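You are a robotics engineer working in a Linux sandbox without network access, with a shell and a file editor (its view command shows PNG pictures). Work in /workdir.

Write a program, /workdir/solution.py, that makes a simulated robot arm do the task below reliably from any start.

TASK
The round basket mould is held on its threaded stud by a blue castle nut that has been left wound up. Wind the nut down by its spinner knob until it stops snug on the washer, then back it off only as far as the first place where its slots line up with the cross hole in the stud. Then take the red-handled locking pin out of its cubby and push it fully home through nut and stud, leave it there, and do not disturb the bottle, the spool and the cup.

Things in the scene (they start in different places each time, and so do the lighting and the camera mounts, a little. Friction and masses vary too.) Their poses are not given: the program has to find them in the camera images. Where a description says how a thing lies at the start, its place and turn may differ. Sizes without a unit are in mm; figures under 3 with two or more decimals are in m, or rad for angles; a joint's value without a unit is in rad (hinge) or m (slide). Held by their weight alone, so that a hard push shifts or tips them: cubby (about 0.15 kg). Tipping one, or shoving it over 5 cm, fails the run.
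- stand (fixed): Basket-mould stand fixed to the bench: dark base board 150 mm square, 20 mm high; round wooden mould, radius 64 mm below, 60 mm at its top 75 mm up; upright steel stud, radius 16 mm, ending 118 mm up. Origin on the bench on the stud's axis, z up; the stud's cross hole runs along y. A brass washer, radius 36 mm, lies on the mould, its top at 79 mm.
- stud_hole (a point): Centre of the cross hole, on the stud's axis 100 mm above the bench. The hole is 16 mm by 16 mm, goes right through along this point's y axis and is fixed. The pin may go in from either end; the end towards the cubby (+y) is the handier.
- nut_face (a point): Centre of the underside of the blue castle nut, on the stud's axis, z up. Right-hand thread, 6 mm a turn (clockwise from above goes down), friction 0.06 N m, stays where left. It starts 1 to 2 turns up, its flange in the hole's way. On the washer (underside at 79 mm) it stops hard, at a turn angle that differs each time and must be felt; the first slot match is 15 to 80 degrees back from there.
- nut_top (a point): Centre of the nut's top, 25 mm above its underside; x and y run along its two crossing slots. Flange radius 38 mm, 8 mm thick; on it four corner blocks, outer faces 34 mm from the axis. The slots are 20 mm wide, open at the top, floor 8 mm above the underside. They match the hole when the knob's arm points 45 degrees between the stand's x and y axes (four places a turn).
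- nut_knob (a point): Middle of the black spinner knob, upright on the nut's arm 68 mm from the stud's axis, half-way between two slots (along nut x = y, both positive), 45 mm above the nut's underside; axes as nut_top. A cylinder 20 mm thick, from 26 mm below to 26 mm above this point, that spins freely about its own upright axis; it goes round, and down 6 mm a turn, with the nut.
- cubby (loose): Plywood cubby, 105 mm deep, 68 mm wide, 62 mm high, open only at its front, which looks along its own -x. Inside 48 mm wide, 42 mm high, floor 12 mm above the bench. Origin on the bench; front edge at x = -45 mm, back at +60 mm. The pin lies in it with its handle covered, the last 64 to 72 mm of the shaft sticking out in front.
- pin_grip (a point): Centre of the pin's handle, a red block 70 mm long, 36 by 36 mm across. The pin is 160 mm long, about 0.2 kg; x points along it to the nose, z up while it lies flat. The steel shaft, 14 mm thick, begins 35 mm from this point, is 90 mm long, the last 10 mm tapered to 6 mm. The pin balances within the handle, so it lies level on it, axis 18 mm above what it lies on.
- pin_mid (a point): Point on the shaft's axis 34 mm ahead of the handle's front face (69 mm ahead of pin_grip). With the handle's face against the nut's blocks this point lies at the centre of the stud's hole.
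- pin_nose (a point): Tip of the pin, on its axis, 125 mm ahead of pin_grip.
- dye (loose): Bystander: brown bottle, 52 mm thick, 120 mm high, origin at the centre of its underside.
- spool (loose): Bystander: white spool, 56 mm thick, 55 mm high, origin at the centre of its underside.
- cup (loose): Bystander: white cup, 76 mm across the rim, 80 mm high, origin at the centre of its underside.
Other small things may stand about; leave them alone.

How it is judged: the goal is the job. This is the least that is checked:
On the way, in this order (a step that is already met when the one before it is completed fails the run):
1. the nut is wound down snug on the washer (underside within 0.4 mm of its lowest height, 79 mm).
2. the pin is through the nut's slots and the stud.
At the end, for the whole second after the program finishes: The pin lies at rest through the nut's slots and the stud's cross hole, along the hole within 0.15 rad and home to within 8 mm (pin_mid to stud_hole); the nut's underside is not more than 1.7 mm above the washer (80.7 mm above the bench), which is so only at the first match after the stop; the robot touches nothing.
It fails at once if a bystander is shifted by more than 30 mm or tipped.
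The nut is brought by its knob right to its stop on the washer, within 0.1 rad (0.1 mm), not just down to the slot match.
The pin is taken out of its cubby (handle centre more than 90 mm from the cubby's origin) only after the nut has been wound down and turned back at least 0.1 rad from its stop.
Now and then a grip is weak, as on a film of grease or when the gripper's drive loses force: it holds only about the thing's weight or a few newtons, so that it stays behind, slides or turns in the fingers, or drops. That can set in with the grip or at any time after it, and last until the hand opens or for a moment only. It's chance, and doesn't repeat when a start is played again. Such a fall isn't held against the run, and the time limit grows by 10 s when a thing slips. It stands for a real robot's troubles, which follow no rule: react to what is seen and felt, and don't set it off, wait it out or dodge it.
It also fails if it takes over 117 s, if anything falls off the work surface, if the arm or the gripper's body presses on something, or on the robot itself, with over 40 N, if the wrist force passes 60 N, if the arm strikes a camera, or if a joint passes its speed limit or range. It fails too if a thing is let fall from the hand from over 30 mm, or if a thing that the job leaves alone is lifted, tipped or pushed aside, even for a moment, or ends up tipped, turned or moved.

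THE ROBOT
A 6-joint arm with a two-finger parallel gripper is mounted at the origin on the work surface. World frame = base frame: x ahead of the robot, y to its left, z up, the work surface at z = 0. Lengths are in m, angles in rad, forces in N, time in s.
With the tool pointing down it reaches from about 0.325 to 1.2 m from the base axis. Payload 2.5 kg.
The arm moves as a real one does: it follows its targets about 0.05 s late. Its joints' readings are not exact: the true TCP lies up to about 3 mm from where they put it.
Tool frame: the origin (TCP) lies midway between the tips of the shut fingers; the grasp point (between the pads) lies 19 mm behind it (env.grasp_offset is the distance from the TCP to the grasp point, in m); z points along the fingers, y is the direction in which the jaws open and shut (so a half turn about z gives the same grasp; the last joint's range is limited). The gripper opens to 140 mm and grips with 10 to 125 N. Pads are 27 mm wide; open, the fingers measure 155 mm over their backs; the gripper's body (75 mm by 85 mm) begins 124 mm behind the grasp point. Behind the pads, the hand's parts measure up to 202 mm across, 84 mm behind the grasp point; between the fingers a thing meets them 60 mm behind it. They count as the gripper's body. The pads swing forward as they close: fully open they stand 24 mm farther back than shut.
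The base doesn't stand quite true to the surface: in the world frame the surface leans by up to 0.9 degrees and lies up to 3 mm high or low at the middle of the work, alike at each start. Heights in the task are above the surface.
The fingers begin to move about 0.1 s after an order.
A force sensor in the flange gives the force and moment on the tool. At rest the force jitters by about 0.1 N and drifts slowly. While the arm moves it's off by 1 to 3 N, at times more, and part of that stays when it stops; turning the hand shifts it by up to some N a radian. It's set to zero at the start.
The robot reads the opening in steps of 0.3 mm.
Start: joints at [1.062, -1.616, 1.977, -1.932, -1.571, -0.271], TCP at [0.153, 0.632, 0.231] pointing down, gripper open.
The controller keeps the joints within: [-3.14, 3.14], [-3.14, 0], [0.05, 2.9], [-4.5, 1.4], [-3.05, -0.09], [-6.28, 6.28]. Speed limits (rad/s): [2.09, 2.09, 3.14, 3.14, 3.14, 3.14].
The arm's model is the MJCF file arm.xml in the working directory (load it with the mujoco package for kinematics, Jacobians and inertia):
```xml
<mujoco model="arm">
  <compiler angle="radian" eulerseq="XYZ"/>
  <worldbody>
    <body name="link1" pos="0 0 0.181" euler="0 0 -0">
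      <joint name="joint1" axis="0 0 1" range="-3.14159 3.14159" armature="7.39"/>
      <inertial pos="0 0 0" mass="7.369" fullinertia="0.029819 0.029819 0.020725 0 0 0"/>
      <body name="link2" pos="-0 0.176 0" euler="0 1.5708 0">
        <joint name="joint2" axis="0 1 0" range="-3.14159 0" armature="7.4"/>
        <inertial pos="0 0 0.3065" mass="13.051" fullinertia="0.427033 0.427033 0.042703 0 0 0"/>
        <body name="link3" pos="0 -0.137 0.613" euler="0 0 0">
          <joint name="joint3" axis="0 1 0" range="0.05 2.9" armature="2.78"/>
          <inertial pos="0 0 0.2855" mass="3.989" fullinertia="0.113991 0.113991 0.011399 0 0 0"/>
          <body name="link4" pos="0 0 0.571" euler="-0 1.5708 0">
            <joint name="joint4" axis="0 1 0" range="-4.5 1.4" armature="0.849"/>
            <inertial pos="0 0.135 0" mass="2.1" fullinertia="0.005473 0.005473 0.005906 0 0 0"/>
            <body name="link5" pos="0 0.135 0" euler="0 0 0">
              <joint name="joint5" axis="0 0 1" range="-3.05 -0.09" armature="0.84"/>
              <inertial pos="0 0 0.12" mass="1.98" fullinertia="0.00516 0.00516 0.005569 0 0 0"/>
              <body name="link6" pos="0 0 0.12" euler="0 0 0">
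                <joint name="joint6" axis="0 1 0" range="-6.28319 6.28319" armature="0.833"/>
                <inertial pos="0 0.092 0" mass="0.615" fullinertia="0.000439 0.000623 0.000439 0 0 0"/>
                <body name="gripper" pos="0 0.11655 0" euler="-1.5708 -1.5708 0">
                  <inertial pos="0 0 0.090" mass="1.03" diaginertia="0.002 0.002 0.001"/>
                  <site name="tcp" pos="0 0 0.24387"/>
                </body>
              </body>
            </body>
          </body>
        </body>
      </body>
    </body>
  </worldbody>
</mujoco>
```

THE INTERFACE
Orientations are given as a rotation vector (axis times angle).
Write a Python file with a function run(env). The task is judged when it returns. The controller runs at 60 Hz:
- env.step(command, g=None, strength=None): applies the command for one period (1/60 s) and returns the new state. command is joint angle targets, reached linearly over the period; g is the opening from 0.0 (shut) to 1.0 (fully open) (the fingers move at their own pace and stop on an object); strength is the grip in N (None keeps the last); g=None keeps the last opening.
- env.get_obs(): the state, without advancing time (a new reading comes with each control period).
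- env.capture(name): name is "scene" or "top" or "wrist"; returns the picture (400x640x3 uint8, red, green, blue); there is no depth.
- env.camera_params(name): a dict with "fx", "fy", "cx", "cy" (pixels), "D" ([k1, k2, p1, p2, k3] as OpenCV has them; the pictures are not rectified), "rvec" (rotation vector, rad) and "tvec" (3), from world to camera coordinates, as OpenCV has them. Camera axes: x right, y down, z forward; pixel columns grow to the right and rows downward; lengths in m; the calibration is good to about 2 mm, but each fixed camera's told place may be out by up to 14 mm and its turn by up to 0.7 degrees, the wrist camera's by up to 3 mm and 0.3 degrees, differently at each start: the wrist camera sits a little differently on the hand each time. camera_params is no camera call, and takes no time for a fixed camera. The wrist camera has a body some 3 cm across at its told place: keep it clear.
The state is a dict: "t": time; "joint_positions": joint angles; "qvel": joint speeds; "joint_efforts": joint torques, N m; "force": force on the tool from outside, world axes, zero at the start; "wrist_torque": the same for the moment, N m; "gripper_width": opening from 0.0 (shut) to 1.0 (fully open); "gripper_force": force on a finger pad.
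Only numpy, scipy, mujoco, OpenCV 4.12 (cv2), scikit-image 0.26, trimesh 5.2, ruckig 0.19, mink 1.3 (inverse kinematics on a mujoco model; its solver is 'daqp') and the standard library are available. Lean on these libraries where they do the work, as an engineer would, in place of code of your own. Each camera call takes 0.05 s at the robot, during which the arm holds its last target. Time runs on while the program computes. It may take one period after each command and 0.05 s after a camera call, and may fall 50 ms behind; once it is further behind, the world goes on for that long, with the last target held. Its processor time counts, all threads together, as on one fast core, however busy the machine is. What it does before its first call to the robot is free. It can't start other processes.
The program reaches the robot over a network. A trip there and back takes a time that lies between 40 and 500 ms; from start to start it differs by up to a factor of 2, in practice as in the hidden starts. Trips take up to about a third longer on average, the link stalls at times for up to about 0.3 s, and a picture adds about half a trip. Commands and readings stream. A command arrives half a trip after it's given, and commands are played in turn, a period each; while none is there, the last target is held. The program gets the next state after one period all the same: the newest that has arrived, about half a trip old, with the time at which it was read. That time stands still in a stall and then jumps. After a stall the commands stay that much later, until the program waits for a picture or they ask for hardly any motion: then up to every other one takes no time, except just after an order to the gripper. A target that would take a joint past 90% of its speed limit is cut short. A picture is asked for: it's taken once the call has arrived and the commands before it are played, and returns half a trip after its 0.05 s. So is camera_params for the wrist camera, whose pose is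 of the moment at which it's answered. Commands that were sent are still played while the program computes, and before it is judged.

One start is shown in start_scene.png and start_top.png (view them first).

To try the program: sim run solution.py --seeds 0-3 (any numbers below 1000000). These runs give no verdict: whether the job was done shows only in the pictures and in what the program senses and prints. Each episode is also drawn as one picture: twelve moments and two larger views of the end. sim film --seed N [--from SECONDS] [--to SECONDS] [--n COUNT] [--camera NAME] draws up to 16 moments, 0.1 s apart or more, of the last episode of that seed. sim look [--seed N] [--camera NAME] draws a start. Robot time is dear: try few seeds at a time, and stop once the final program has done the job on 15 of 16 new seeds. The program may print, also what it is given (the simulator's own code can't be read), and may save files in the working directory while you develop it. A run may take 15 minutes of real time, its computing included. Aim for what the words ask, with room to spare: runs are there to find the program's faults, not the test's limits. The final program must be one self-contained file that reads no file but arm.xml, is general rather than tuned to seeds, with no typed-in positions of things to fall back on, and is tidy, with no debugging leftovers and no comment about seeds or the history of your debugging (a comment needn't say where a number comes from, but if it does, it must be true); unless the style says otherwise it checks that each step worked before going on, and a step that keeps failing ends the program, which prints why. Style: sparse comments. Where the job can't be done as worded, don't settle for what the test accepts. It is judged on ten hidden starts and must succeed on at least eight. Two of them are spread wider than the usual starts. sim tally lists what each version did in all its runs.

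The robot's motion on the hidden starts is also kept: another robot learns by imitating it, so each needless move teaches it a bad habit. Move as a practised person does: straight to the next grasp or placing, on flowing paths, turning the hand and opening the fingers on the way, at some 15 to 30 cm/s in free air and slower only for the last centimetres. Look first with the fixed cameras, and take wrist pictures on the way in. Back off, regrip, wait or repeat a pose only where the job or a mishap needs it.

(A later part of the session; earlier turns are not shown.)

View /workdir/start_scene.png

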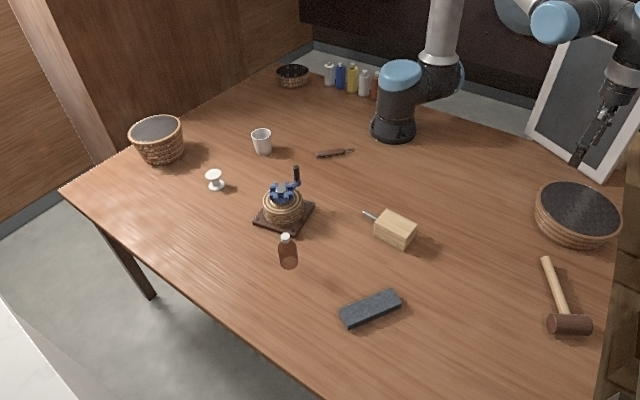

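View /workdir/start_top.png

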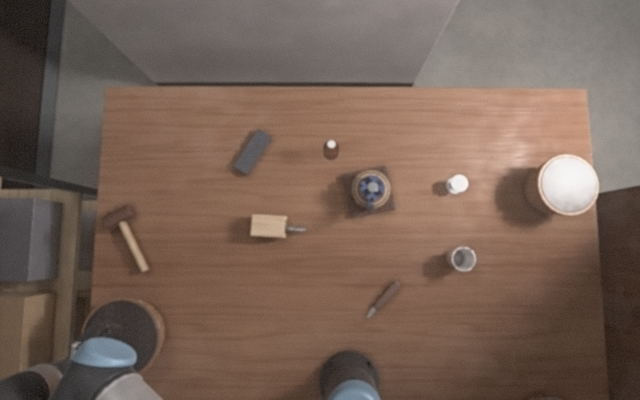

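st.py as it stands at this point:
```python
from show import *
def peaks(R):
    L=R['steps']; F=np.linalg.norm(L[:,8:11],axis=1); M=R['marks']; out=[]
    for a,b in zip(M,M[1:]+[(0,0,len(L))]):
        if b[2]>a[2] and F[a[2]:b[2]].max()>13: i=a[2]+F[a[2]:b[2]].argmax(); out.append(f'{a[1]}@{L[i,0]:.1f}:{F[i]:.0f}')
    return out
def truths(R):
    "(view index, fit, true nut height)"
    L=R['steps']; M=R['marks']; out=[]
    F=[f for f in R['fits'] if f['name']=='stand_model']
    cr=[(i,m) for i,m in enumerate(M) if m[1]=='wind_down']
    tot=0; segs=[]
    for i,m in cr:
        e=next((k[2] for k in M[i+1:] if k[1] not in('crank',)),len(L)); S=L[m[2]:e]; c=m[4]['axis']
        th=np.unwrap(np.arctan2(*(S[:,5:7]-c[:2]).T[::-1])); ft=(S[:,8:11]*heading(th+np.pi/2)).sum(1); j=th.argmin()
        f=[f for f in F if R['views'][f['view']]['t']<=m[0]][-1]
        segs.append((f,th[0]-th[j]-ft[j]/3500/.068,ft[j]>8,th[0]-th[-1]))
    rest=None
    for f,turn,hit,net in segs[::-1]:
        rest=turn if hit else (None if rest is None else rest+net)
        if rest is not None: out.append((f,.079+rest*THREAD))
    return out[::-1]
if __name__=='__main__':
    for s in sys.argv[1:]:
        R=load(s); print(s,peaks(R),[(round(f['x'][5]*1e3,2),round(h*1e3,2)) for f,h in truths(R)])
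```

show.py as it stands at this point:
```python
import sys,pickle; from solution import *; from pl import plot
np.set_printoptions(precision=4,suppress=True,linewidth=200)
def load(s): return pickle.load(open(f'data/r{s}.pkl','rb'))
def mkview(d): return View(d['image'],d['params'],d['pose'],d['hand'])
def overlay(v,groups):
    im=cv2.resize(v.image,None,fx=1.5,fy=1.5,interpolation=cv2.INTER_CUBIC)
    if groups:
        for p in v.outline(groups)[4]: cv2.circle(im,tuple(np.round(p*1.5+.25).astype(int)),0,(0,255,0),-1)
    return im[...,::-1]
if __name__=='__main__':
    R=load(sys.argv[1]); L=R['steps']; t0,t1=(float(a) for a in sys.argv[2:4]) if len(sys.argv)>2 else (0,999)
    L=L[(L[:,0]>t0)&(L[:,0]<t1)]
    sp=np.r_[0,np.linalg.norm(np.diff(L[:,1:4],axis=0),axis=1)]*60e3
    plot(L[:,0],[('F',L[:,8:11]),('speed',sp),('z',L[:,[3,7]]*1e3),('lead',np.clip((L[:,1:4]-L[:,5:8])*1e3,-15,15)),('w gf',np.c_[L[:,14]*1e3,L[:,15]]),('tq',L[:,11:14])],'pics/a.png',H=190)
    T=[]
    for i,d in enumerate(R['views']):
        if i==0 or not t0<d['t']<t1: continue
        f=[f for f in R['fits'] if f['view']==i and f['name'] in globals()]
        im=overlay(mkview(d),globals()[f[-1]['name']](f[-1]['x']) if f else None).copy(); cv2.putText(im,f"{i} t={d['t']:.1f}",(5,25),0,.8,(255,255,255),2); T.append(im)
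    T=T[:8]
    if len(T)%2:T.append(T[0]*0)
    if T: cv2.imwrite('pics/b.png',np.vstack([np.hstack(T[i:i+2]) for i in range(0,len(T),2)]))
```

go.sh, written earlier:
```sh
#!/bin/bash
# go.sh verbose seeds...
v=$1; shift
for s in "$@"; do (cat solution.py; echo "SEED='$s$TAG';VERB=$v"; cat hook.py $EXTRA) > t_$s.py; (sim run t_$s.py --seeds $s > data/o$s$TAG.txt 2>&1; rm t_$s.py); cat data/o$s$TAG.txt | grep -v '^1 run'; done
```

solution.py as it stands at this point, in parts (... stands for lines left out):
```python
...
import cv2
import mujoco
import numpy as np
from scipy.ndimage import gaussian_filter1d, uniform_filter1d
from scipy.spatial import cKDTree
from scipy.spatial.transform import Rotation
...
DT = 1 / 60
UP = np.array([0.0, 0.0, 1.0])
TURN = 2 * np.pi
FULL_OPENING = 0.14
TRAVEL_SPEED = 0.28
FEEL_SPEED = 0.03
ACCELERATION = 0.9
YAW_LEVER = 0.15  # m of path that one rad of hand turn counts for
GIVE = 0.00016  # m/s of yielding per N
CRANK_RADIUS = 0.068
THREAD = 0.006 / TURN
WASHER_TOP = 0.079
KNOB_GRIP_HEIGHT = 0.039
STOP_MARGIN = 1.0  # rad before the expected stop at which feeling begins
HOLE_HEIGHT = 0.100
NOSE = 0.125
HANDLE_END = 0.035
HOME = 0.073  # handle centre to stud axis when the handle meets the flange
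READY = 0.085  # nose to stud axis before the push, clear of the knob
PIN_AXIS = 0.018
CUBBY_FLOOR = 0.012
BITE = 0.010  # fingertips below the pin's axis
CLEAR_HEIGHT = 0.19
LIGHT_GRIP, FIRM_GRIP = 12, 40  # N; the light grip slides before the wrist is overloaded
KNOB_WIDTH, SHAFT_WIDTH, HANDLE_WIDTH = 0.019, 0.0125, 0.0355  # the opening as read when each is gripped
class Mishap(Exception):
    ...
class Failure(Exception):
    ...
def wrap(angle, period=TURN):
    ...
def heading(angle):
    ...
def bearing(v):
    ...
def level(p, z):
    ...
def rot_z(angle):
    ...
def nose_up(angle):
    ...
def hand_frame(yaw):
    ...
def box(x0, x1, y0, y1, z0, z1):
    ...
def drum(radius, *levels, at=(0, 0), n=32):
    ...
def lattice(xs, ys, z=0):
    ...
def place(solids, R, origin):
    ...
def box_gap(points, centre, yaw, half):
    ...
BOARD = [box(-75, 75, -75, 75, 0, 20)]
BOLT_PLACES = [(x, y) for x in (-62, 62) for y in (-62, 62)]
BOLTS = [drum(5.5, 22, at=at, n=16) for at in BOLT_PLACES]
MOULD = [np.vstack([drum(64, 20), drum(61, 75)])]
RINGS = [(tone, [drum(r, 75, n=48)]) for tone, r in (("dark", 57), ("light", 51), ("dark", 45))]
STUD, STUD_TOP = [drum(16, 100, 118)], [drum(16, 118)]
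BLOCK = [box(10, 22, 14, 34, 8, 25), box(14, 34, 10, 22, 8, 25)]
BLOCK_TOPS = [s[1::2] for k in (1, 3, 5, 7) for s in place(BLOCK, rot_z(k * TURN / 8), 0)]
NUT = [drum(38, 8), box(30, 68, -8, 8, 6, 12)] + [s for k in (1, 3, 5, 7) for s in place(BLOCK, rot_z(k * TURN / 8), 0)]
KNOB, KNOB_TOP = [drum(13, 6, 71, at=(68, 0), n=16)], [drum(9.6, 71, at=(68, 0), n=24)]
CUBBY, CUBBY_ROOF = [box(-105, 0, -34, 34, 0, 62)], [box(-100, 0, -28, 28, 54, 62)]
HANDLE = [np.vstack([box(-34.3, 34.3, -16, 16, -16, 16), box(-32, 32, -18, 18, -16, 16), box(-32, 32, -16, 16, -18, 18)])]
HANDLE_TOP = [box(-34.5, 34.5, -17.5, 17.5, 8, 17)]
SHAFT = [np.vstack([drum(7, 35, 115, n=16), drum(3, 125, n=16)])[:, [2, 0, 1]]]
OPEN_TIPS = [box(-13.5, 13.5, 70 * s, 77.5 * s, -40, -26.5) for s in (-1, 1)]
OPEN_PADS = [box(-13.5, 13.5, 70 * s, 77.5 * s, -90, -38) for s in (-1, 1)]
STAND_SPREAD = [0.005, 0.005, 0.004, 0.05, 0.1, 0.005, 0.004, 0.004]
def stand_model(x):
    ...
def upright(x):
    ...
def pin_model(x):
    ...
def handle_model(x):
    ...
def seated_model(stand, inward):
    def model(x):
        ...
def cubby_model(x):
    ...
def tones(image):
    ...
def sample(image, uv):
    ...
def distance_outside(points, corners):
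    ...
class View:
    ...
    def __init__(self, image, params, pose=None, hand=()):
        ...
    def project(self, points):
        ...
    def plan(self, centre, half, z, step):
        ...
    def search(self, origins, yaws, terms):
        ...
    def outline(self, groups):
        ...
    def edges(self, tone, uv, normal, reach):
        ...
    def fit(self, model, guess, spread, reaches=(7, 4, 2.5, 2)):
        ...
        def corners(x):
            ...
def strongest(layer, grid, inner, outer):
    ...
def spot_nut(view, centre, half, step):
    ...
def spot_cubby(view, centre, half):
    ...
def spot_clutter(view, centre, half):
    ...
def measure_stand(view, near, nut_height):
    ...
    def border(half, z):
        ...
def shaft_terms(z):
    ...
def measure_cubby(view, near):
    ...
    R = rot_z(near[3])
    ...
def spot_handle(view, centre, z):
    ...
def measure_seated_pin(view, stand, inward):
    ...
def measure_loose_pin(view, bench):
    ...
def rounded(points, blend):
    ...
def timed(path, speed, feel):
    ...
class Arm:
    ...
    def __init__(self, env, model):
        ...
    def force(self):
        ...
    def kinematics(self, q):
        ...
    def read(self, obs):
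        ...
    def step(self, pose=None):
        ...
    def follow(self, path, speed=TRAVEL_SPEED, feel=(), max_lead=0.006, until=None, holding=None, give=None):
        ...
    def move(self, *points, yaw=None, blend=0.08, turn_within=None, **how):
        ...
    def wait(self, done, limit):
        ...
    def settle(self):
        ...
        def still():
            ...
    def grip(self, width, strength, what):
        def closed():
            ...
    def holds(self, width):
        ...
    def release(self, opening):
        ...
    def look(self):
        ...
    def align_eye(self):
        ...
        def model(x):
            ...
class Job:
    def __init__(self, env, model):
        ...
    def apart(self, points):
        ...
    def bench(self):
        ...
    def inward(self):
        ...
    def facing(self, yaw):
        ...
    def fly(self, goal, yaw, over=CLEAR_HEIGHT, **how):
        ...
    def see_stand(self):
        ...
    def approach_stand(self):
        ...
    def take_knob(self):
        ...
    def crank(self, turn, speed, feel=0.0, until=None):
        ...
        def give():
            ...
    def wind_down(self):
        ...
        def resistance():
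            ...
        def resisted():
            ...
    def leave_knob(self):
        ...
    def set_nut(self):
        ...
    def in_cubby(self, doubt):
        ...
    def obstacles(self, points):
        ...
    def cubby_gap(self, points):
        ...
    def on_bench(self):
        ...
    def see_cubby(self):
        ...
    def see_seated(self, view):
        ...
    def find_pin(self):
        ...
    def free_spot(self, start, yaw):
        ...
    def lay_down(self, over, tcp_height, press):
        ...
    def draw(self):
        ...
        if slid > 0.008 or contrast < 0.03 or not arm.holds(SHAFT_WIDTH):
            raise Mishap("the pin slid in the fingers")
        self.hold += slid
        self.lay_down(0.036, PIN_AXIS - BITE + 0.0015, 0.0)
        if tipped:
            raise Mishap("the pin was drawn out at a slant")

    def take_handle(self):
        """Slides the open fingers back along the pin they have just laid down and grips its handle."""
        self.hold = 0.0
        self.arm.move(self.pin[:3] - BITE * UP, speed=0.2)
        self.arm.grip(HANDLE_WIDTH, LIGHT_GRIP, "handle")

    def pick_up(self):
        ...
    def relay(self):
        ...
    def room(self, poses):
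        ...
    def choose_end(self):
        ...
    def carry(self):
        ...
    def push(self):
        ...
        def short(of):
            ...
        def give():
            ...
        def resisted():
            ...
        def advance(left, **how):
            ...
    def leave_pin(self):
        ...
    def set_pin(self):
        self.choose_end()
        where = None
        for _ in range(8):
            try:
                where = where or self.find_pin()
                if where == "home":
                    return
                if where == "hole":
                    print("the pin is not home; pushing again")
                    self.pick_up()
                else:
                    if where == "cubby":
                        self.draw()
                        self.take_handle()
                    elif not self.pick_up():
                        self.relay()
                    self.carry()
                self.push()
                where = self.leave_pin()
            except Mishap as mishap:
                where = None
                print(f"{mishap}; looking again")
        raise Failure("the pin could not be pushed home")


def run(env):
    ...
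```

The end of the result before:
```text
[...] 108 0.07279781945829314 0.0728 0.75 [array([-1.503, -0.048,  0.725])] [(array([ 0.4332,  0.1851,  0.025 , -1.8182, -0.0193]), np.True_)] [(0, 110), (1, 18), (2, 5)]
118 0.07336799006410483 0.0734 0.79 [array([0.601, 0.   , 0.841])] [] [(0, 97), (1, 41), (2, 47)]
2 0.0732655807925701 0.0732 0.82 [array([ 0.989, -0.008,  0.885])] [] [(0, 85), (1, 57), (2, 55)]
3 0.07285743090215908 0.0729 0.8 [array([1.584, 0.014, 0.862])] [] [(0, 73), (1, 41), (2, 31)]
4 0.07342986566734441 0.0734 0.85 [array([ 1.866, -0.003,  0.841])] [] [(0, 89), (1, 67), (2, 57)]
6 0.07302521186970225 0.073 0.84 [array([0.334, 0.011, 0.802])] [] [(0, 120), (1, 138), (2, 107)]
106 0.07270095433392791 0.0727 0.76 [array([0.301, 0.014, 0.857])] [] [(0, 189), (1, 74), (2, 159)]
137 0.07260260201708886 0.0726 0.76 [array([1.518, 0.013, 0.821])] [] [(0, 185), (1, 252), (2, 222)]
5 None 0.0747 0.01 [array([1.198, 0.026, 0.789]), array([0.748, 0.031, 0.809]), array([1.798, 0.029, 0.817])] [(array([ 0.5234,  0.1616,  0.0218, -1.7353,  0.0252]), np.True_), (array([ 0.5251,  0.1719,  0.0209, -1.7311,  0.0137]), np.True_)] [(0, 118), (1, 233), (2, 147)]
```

```bash
cd /workdir; sed -i 's/knob=1/knob=0/' x1.py; TAG=f EXTRA=x1.py ./go.sh 1 3 | grep -v 'see_\|wind\|fit model\|stand_model\|crank'; python st.py 3f
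cat > x3.py <<'E'
# the handle is gripped with a tilted hand once, so the pin is pitched in the fingers
TILT=dict(v=0.,on=True); _hf=hand_frame; _st=Arm.step
def hand_frame(yaw): return rot_z(yaw)@nose_up(TILT['v'])@np.diag([1.,-1,-1])
def step(self,pose=None):
    m=LOG['marks'][-1] if LOG['marks'] else (0,'',0)
    if m[1]=='push' or m[1]=='relay': TILT['on']=False
    goal=AMOUNT if TILT['on'] and (m[1]=='take_handle' or m[1]=='carry' and self.pose[2]<.035) else 0
    TILT['v']+=np.clip(goal-TILT['v'],-.008,.008); _st(self,self.pose if pose is None else pose)
Arm.step=step
E
for a in 0.2 0.065; do (cat x3.py; echo AMOUNT=$a) > x4.py; TAG=g$a EXTRA=x4.py ./go.sh 1 7 | grep -v 'see_\|wind\|fit model\|stand_model\|crank'; python st.py 7g$a; done
```

```text
seed 3: ran (42.7 s, 0.45 s of it while the program computed)
  peaks (forces smoothed over 0.04 s; joint_speed as a share of its limit): {'wrist_N': 21.16, 'joint_speed': 0.42}
  printed:
       fit <lambda> [0.4154 0.3134 4.5857] {'ply': 0.86}
    0.5 approach_stand
    4.6 take_knob
    15.3 leave_knob
    17.5 find_pin
       fit cubby_model [ 0.4187  0.32    0.0026  4.5743  0.425   0.3768  0.0325  4.5653 -0.    ] {'ply': 1.0, 'blue': 0.92, 'red': 0.0}
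    19.7 draw
    the pin stayed behind; looking again
    22.1 find_pin
       fit cubby_model [ 0.4185  0.32    0.0026  4.5736  0.4136  0.3013  0.0325  4.5761 -0.0001] {'ply': 1.0, 'blue': 0.85, 'red': 0.94}
    23.8 draw
    26.3 lay_down
    the pin was drawn out at a slant; looking again
    27.0 find_pin
       fit pin_model [ 0.4096  0.2747  0.0282 -1.6884  0.0316] {'blue': 0.98, 'red': 0.88}
       fit pin_model [ 0.4095  0.2747  0.0289 -1.6881  0.0264] {'blue': 0.98, 'red': 0.88}
       fit pin_model [ 0.4095  0.2746  0.0297 -1.6879  0.0257] {'blue': 0.98, 'red': 0.88}
    28.8 pick_up
    31.0 carry
       fit handle_model [ 0.5743  0.1144  0.1021 -1.5219  0.014 ] {'red': 0.9}
    33.0 push
    the pin dropped; looking again
    35.7 find_pin
    the pin is not home; pushing again
    37.0 pick_up
    38.9 push
    39.6 leave_pin
    done: the nut is at the first match after its stop and the pin is home
seed 3 drawn, picture: /workdir/pics/film_28_3.png
3f ['crank@14.3:22', 'crank@14.3:22', 'pick_up@30.9:19', 'push@39.5:21', 'leave_pin@39.7:21'] [(np.float64(88.88), np.float64(88.99))]
seed 7: ran (35.48 s, 0.42 s of it while the program computed)
  peaks (forces smoothed over 0.04 s; joint_speed as a share of its limit): {'wrist_N': 23.26, 'joint_speed': 0.55}
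  printed:
       fit <lambda> [0.4103 0.2547 4.4605] {'ply': 0.93}
    0.4 approach_stand
    4.0 take_knob
    15.1 leave_knob
    17.4 find_pin
       fit cubby_model [ 0.413   0.2581  0.0029  4.4384  0.4271  0.3125  0.0329  4.4775 -0.    ] {'ply': 1.0, 'blue': 0.78, 'red': 0.0}
    18.9 draw
    21.6 lay_down
    22.5 take_handle
    23.7 carry
    the pin dropped; looking again
    24.4 find_pin
       fit pin_model [ 0.3991  0.2109  0.0263 -1.8357 -0.0607] {'blue': 0.83, 'red': 0.93}
       fit pin_model [ 0.3991  0.2107  0.0292 -1.8361 -0.0714] {'blue': 0.84, 'red': 0.93}
       fit pin_model [ 0.3992  0.2107  0.0325 -1.8364 -0.0866] {'blue': 0.83, 'red': 0.94}
    26.1 pick_up
    28.2 carry
       fit handle_model [ 0.5277  0.2006  0.1028 -1.7611  0.0122] {'red': 0.86}
    29.8 push
    32.6 leave_pin
    done: the nut is at the first match after its stop and the pin is home
seed 7 drawn, picture: /workdir/pics/film_29_7.png
7g0.2 ['crank@14.3:24', 'crank@14.4:24', 'take_handle@23.6:13', 'pick_up@28.1:21'] [(np.float64(88.92), np.float64(89.22))]
seed 7: ran (33.02 s, 0.3 s of it while the program computed)
  peaks (forces smoothed over 0.04 s; joint_speed as a share of its limit): {'wrist_N': 25.72, 'joint_speed': 0.55}
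  printed:
       fit <lambda> [0.4103 0.2547 4.4605] {'ply': 0.93}
    0.4 approach_stand
    4.0 take_knob
    15.1 leave_knob
    17.4 find_pin
       fit cubby_model [ 0.413   0.258   0.0029  4.4379  0.4269  0.3126  0.0329  4.4806 -0.    ] {'ply': 1.0, 'blue': 0.77, 'red': 0.0}
    19.0 draw
    21.6 lay_down
    22.5 take_handle
    23.7 carry
       fit handle_model [ 0.5274  0.199   0.1026 -1.7668 -0.0495] {'red': 0.89}
    25.3 push
    30.1 leave_pin
    done: the nut is at the first match after its stop and the pin is home
seed 7 drawn, picture: /workdir/pics/film_30_7.png
7g0.065 ['crank@14.4:23', 'crank@14.4:24', 'push@26.7:27', 'leave_pin@30.2:19'] [(np.float64(88.92), np.float64(89.22))]
```

```bash
cd /workdir; python - <<'E'
from st import *
L=load('7g0.2')['steps']; L=L[(L[:,0]>23.4)&(L[:,0]<24.6)]; print(np.c_[L[::5,0],L[::5,7]*1e3,L[::5,14]*1e3,L[::5,15]].round(1).T)
E
(cat x3.py; echo AMOUNT=0.2) > x4.py; TAG=g EXTRA=x4.py ./go.sh 1 2 | grep -v 'see_\|wind\|fit model\|stand_model\|crank'; python st.py 2g
sed 's/shaft=1/shaft=0/; s/\.098/.152/' x1.py > x4.py; TAG=h EXTRA=x4.py ./go.sh 1 4 | grep -v 'see_\|wind\|stand_model\|crank'; python st.py 4h; python show.py 4h 28 70
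```

View /workdir/pics/b.png

```text
[[23.4 23.5 23.6 23.7 23.8 23.8 23.9 24.  24.1 24.2 24.2 24.3 24.4 24.5 24.6]
 [10.9 10.9 10.9 10.9 10.9 10.9 11.1 13.6 21.4 35.6 53.  74.2 86.7 91.1 91.4]
 [64.  61.7 39.4 35.7 35.7 35.7 35.7 35.7 35.4 35.  14.2  0.   0.   0.   0. ]
 [ 0.   0.   0.  12.3 12.3 12.4 12.2 11.4 10.7 11.4  0.   0.   0.   0.   0. ]]
seed 2: ran (44.56 s, 0.42 s of it while the program computed)
  peaks (forces smoothed over 0.04 s; joint_speed as a share of its limit): {'wrist_N': 25.72, 'joint_speed': 0.56}
  printed:
       fit <lambda> [0.5637 0.3292 4.931 ] {'ply': 0.88}
    0.6 approach_stand
    4.8 take_knob
    14.9 leave_knob
    17.7 find_pin
       fit cubby_model [ 0.5537  0.3195  0.0028  4.9309  0.5415  0.3766  0.0328  4.9476 -0.    ] {'ply': 1.0, 'blue': 0.81, 'red': 0.0}
    19.9 draw
    22.9 lay_down
    23.9 take_handle
    25.3 carry
       fit handle_model [ 0.5857  0.1495  0.1026 -1.8714 -0.1072] {'red': 0.92}
    the pin shifted in the fingers
    27.2 relay
    27.2 lay_down
    the pin was laid down again; looking again
    31.3 find_pin
       fit pin_model [ 0.59    0.1643  0.0288 -1.8718 -0.1021] {'blue': 0.99, 'red': 0.97}
       fit pin_model [ 0.5901  0.1649  0.0227 -1.8711 -0.0312] {'blue': 0.99, 'red': 0.98}
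       fit pin_model [ 0.5899  0.164   0.031  -1.8714 -0.1097] {'blue': 0.99, 'red': 0.95}
    33.1 pick_up
    35.7 carry
       fit handle_model [ 0.587   0.1536  0.1024 -1.8701 -0.0037] {'red': 0.85}
    37.0 push
    41.3 leave_pin
    done: the nut is at the first match after its stop and the pin is home
seed 2 drawn, picture: /workdir/pics/film_31_2.png
2g ['crank@8.7:25', 'crank@13.9:23', 'pick_up@35.6:20'] [(np.float64(87.46), np.float64(87.24))]
seed 4: ran (50.25 s, 0.53 s of it while the program computed)
  peaks (forces smoothed over 0.04 s; joint_speed as a share of its limit): {'wrist_N': 20.85, 'joint_speed': 0.48}
  printed:
       fit model [-0.0004  0.0002  0.0029] {'dark': 0.81}
       fit <lambda> [0.5213 0.2537 4.6891] {'ply': 0.81}
    0.5 approach_stand
    5.4 take_knob
    16.7 leave_knob
    19.2 find_pin
       fit cubby_model [ 0.5277  0.2506  0.0019  4.6812  0.5265  0.309   0.0319  4.7004 -0.    ] {'ply': 0.86, 'blue': 1.0, 'red': 0.0}
    21.5 draw
    24.3 lay_down
    25.2 take_handle
    26.5 carry
       fit handle_model [ 0.7217  0.0051  0.1016 -1.8696  0.0088] {'red': 0.83}
    29.5 push
    the pin dropped; looking again
    30.9 find_pin
       fit pin_model [ 0.6704 -0.0425  0.0325 -1.5441  0.4661] {'blue': 0.93, 'red': 0.9}
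       fit pin_model [ 0.6706 -0.0429  0.0354 -1.5429  0.4964] {'blue': 0.96, 'red': 0.92}
       fit pin_model [ 0.6707 -0.045   0.0381 -1.5606  0.1149] {'blue': 0.74, 'red': 0.91}
    32.3 pick_up
    35.1 relay
    35.1 lay_down
    the pin was laid down again; looking again
    38.5 find_pin
       fit pin_model [ 0.6393  0.024   0.0191 -1.5485  0.0327] {'blue': 1.0, 'red': 1.0}
       fit pin_model [ 0.6393  0.0239  0.0198 -1.5486  0.0275] {'blue': 0.99, 'red': 1.0}
       fit pin_model [ 0.6394  0.0236  0.0224 -1.5487  0.0132] {'blue': 0.99, 'red': 0.99}
    40.2 pick_up
    42.5 carry
       fit handle_model [ 0.7207  0.0054  0.1016 -1.8689  0.0076] {'red': 0.85}
    44.1 push
    47.2 leave_pin
       fit model [ 0.073  -0.0037  0.0324  0.0725 -0.0006] {'red': 0.8}
       fit model [ 0.073  -0.0046  0.032   0.0865 -0.0005] {'red': 0.82}
       fit model [ 0.073  -0.0064  0.0317  0.1128 -0.0003] {'red': 0.82}
    done: the nut is at the first match after its stop and the pin is home
seed 4 drawn, picture: /workdir/pics/film_32_4.png
4h ['crank@15.7:21', 'crank@15.7:21', 'lay_down@38.1:15', 'pick_up@42.4:21', 'push@47.2:15', 'leave_pin@47.2:15'] [(np.float64(89.04), np.float64(89.52))]
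```

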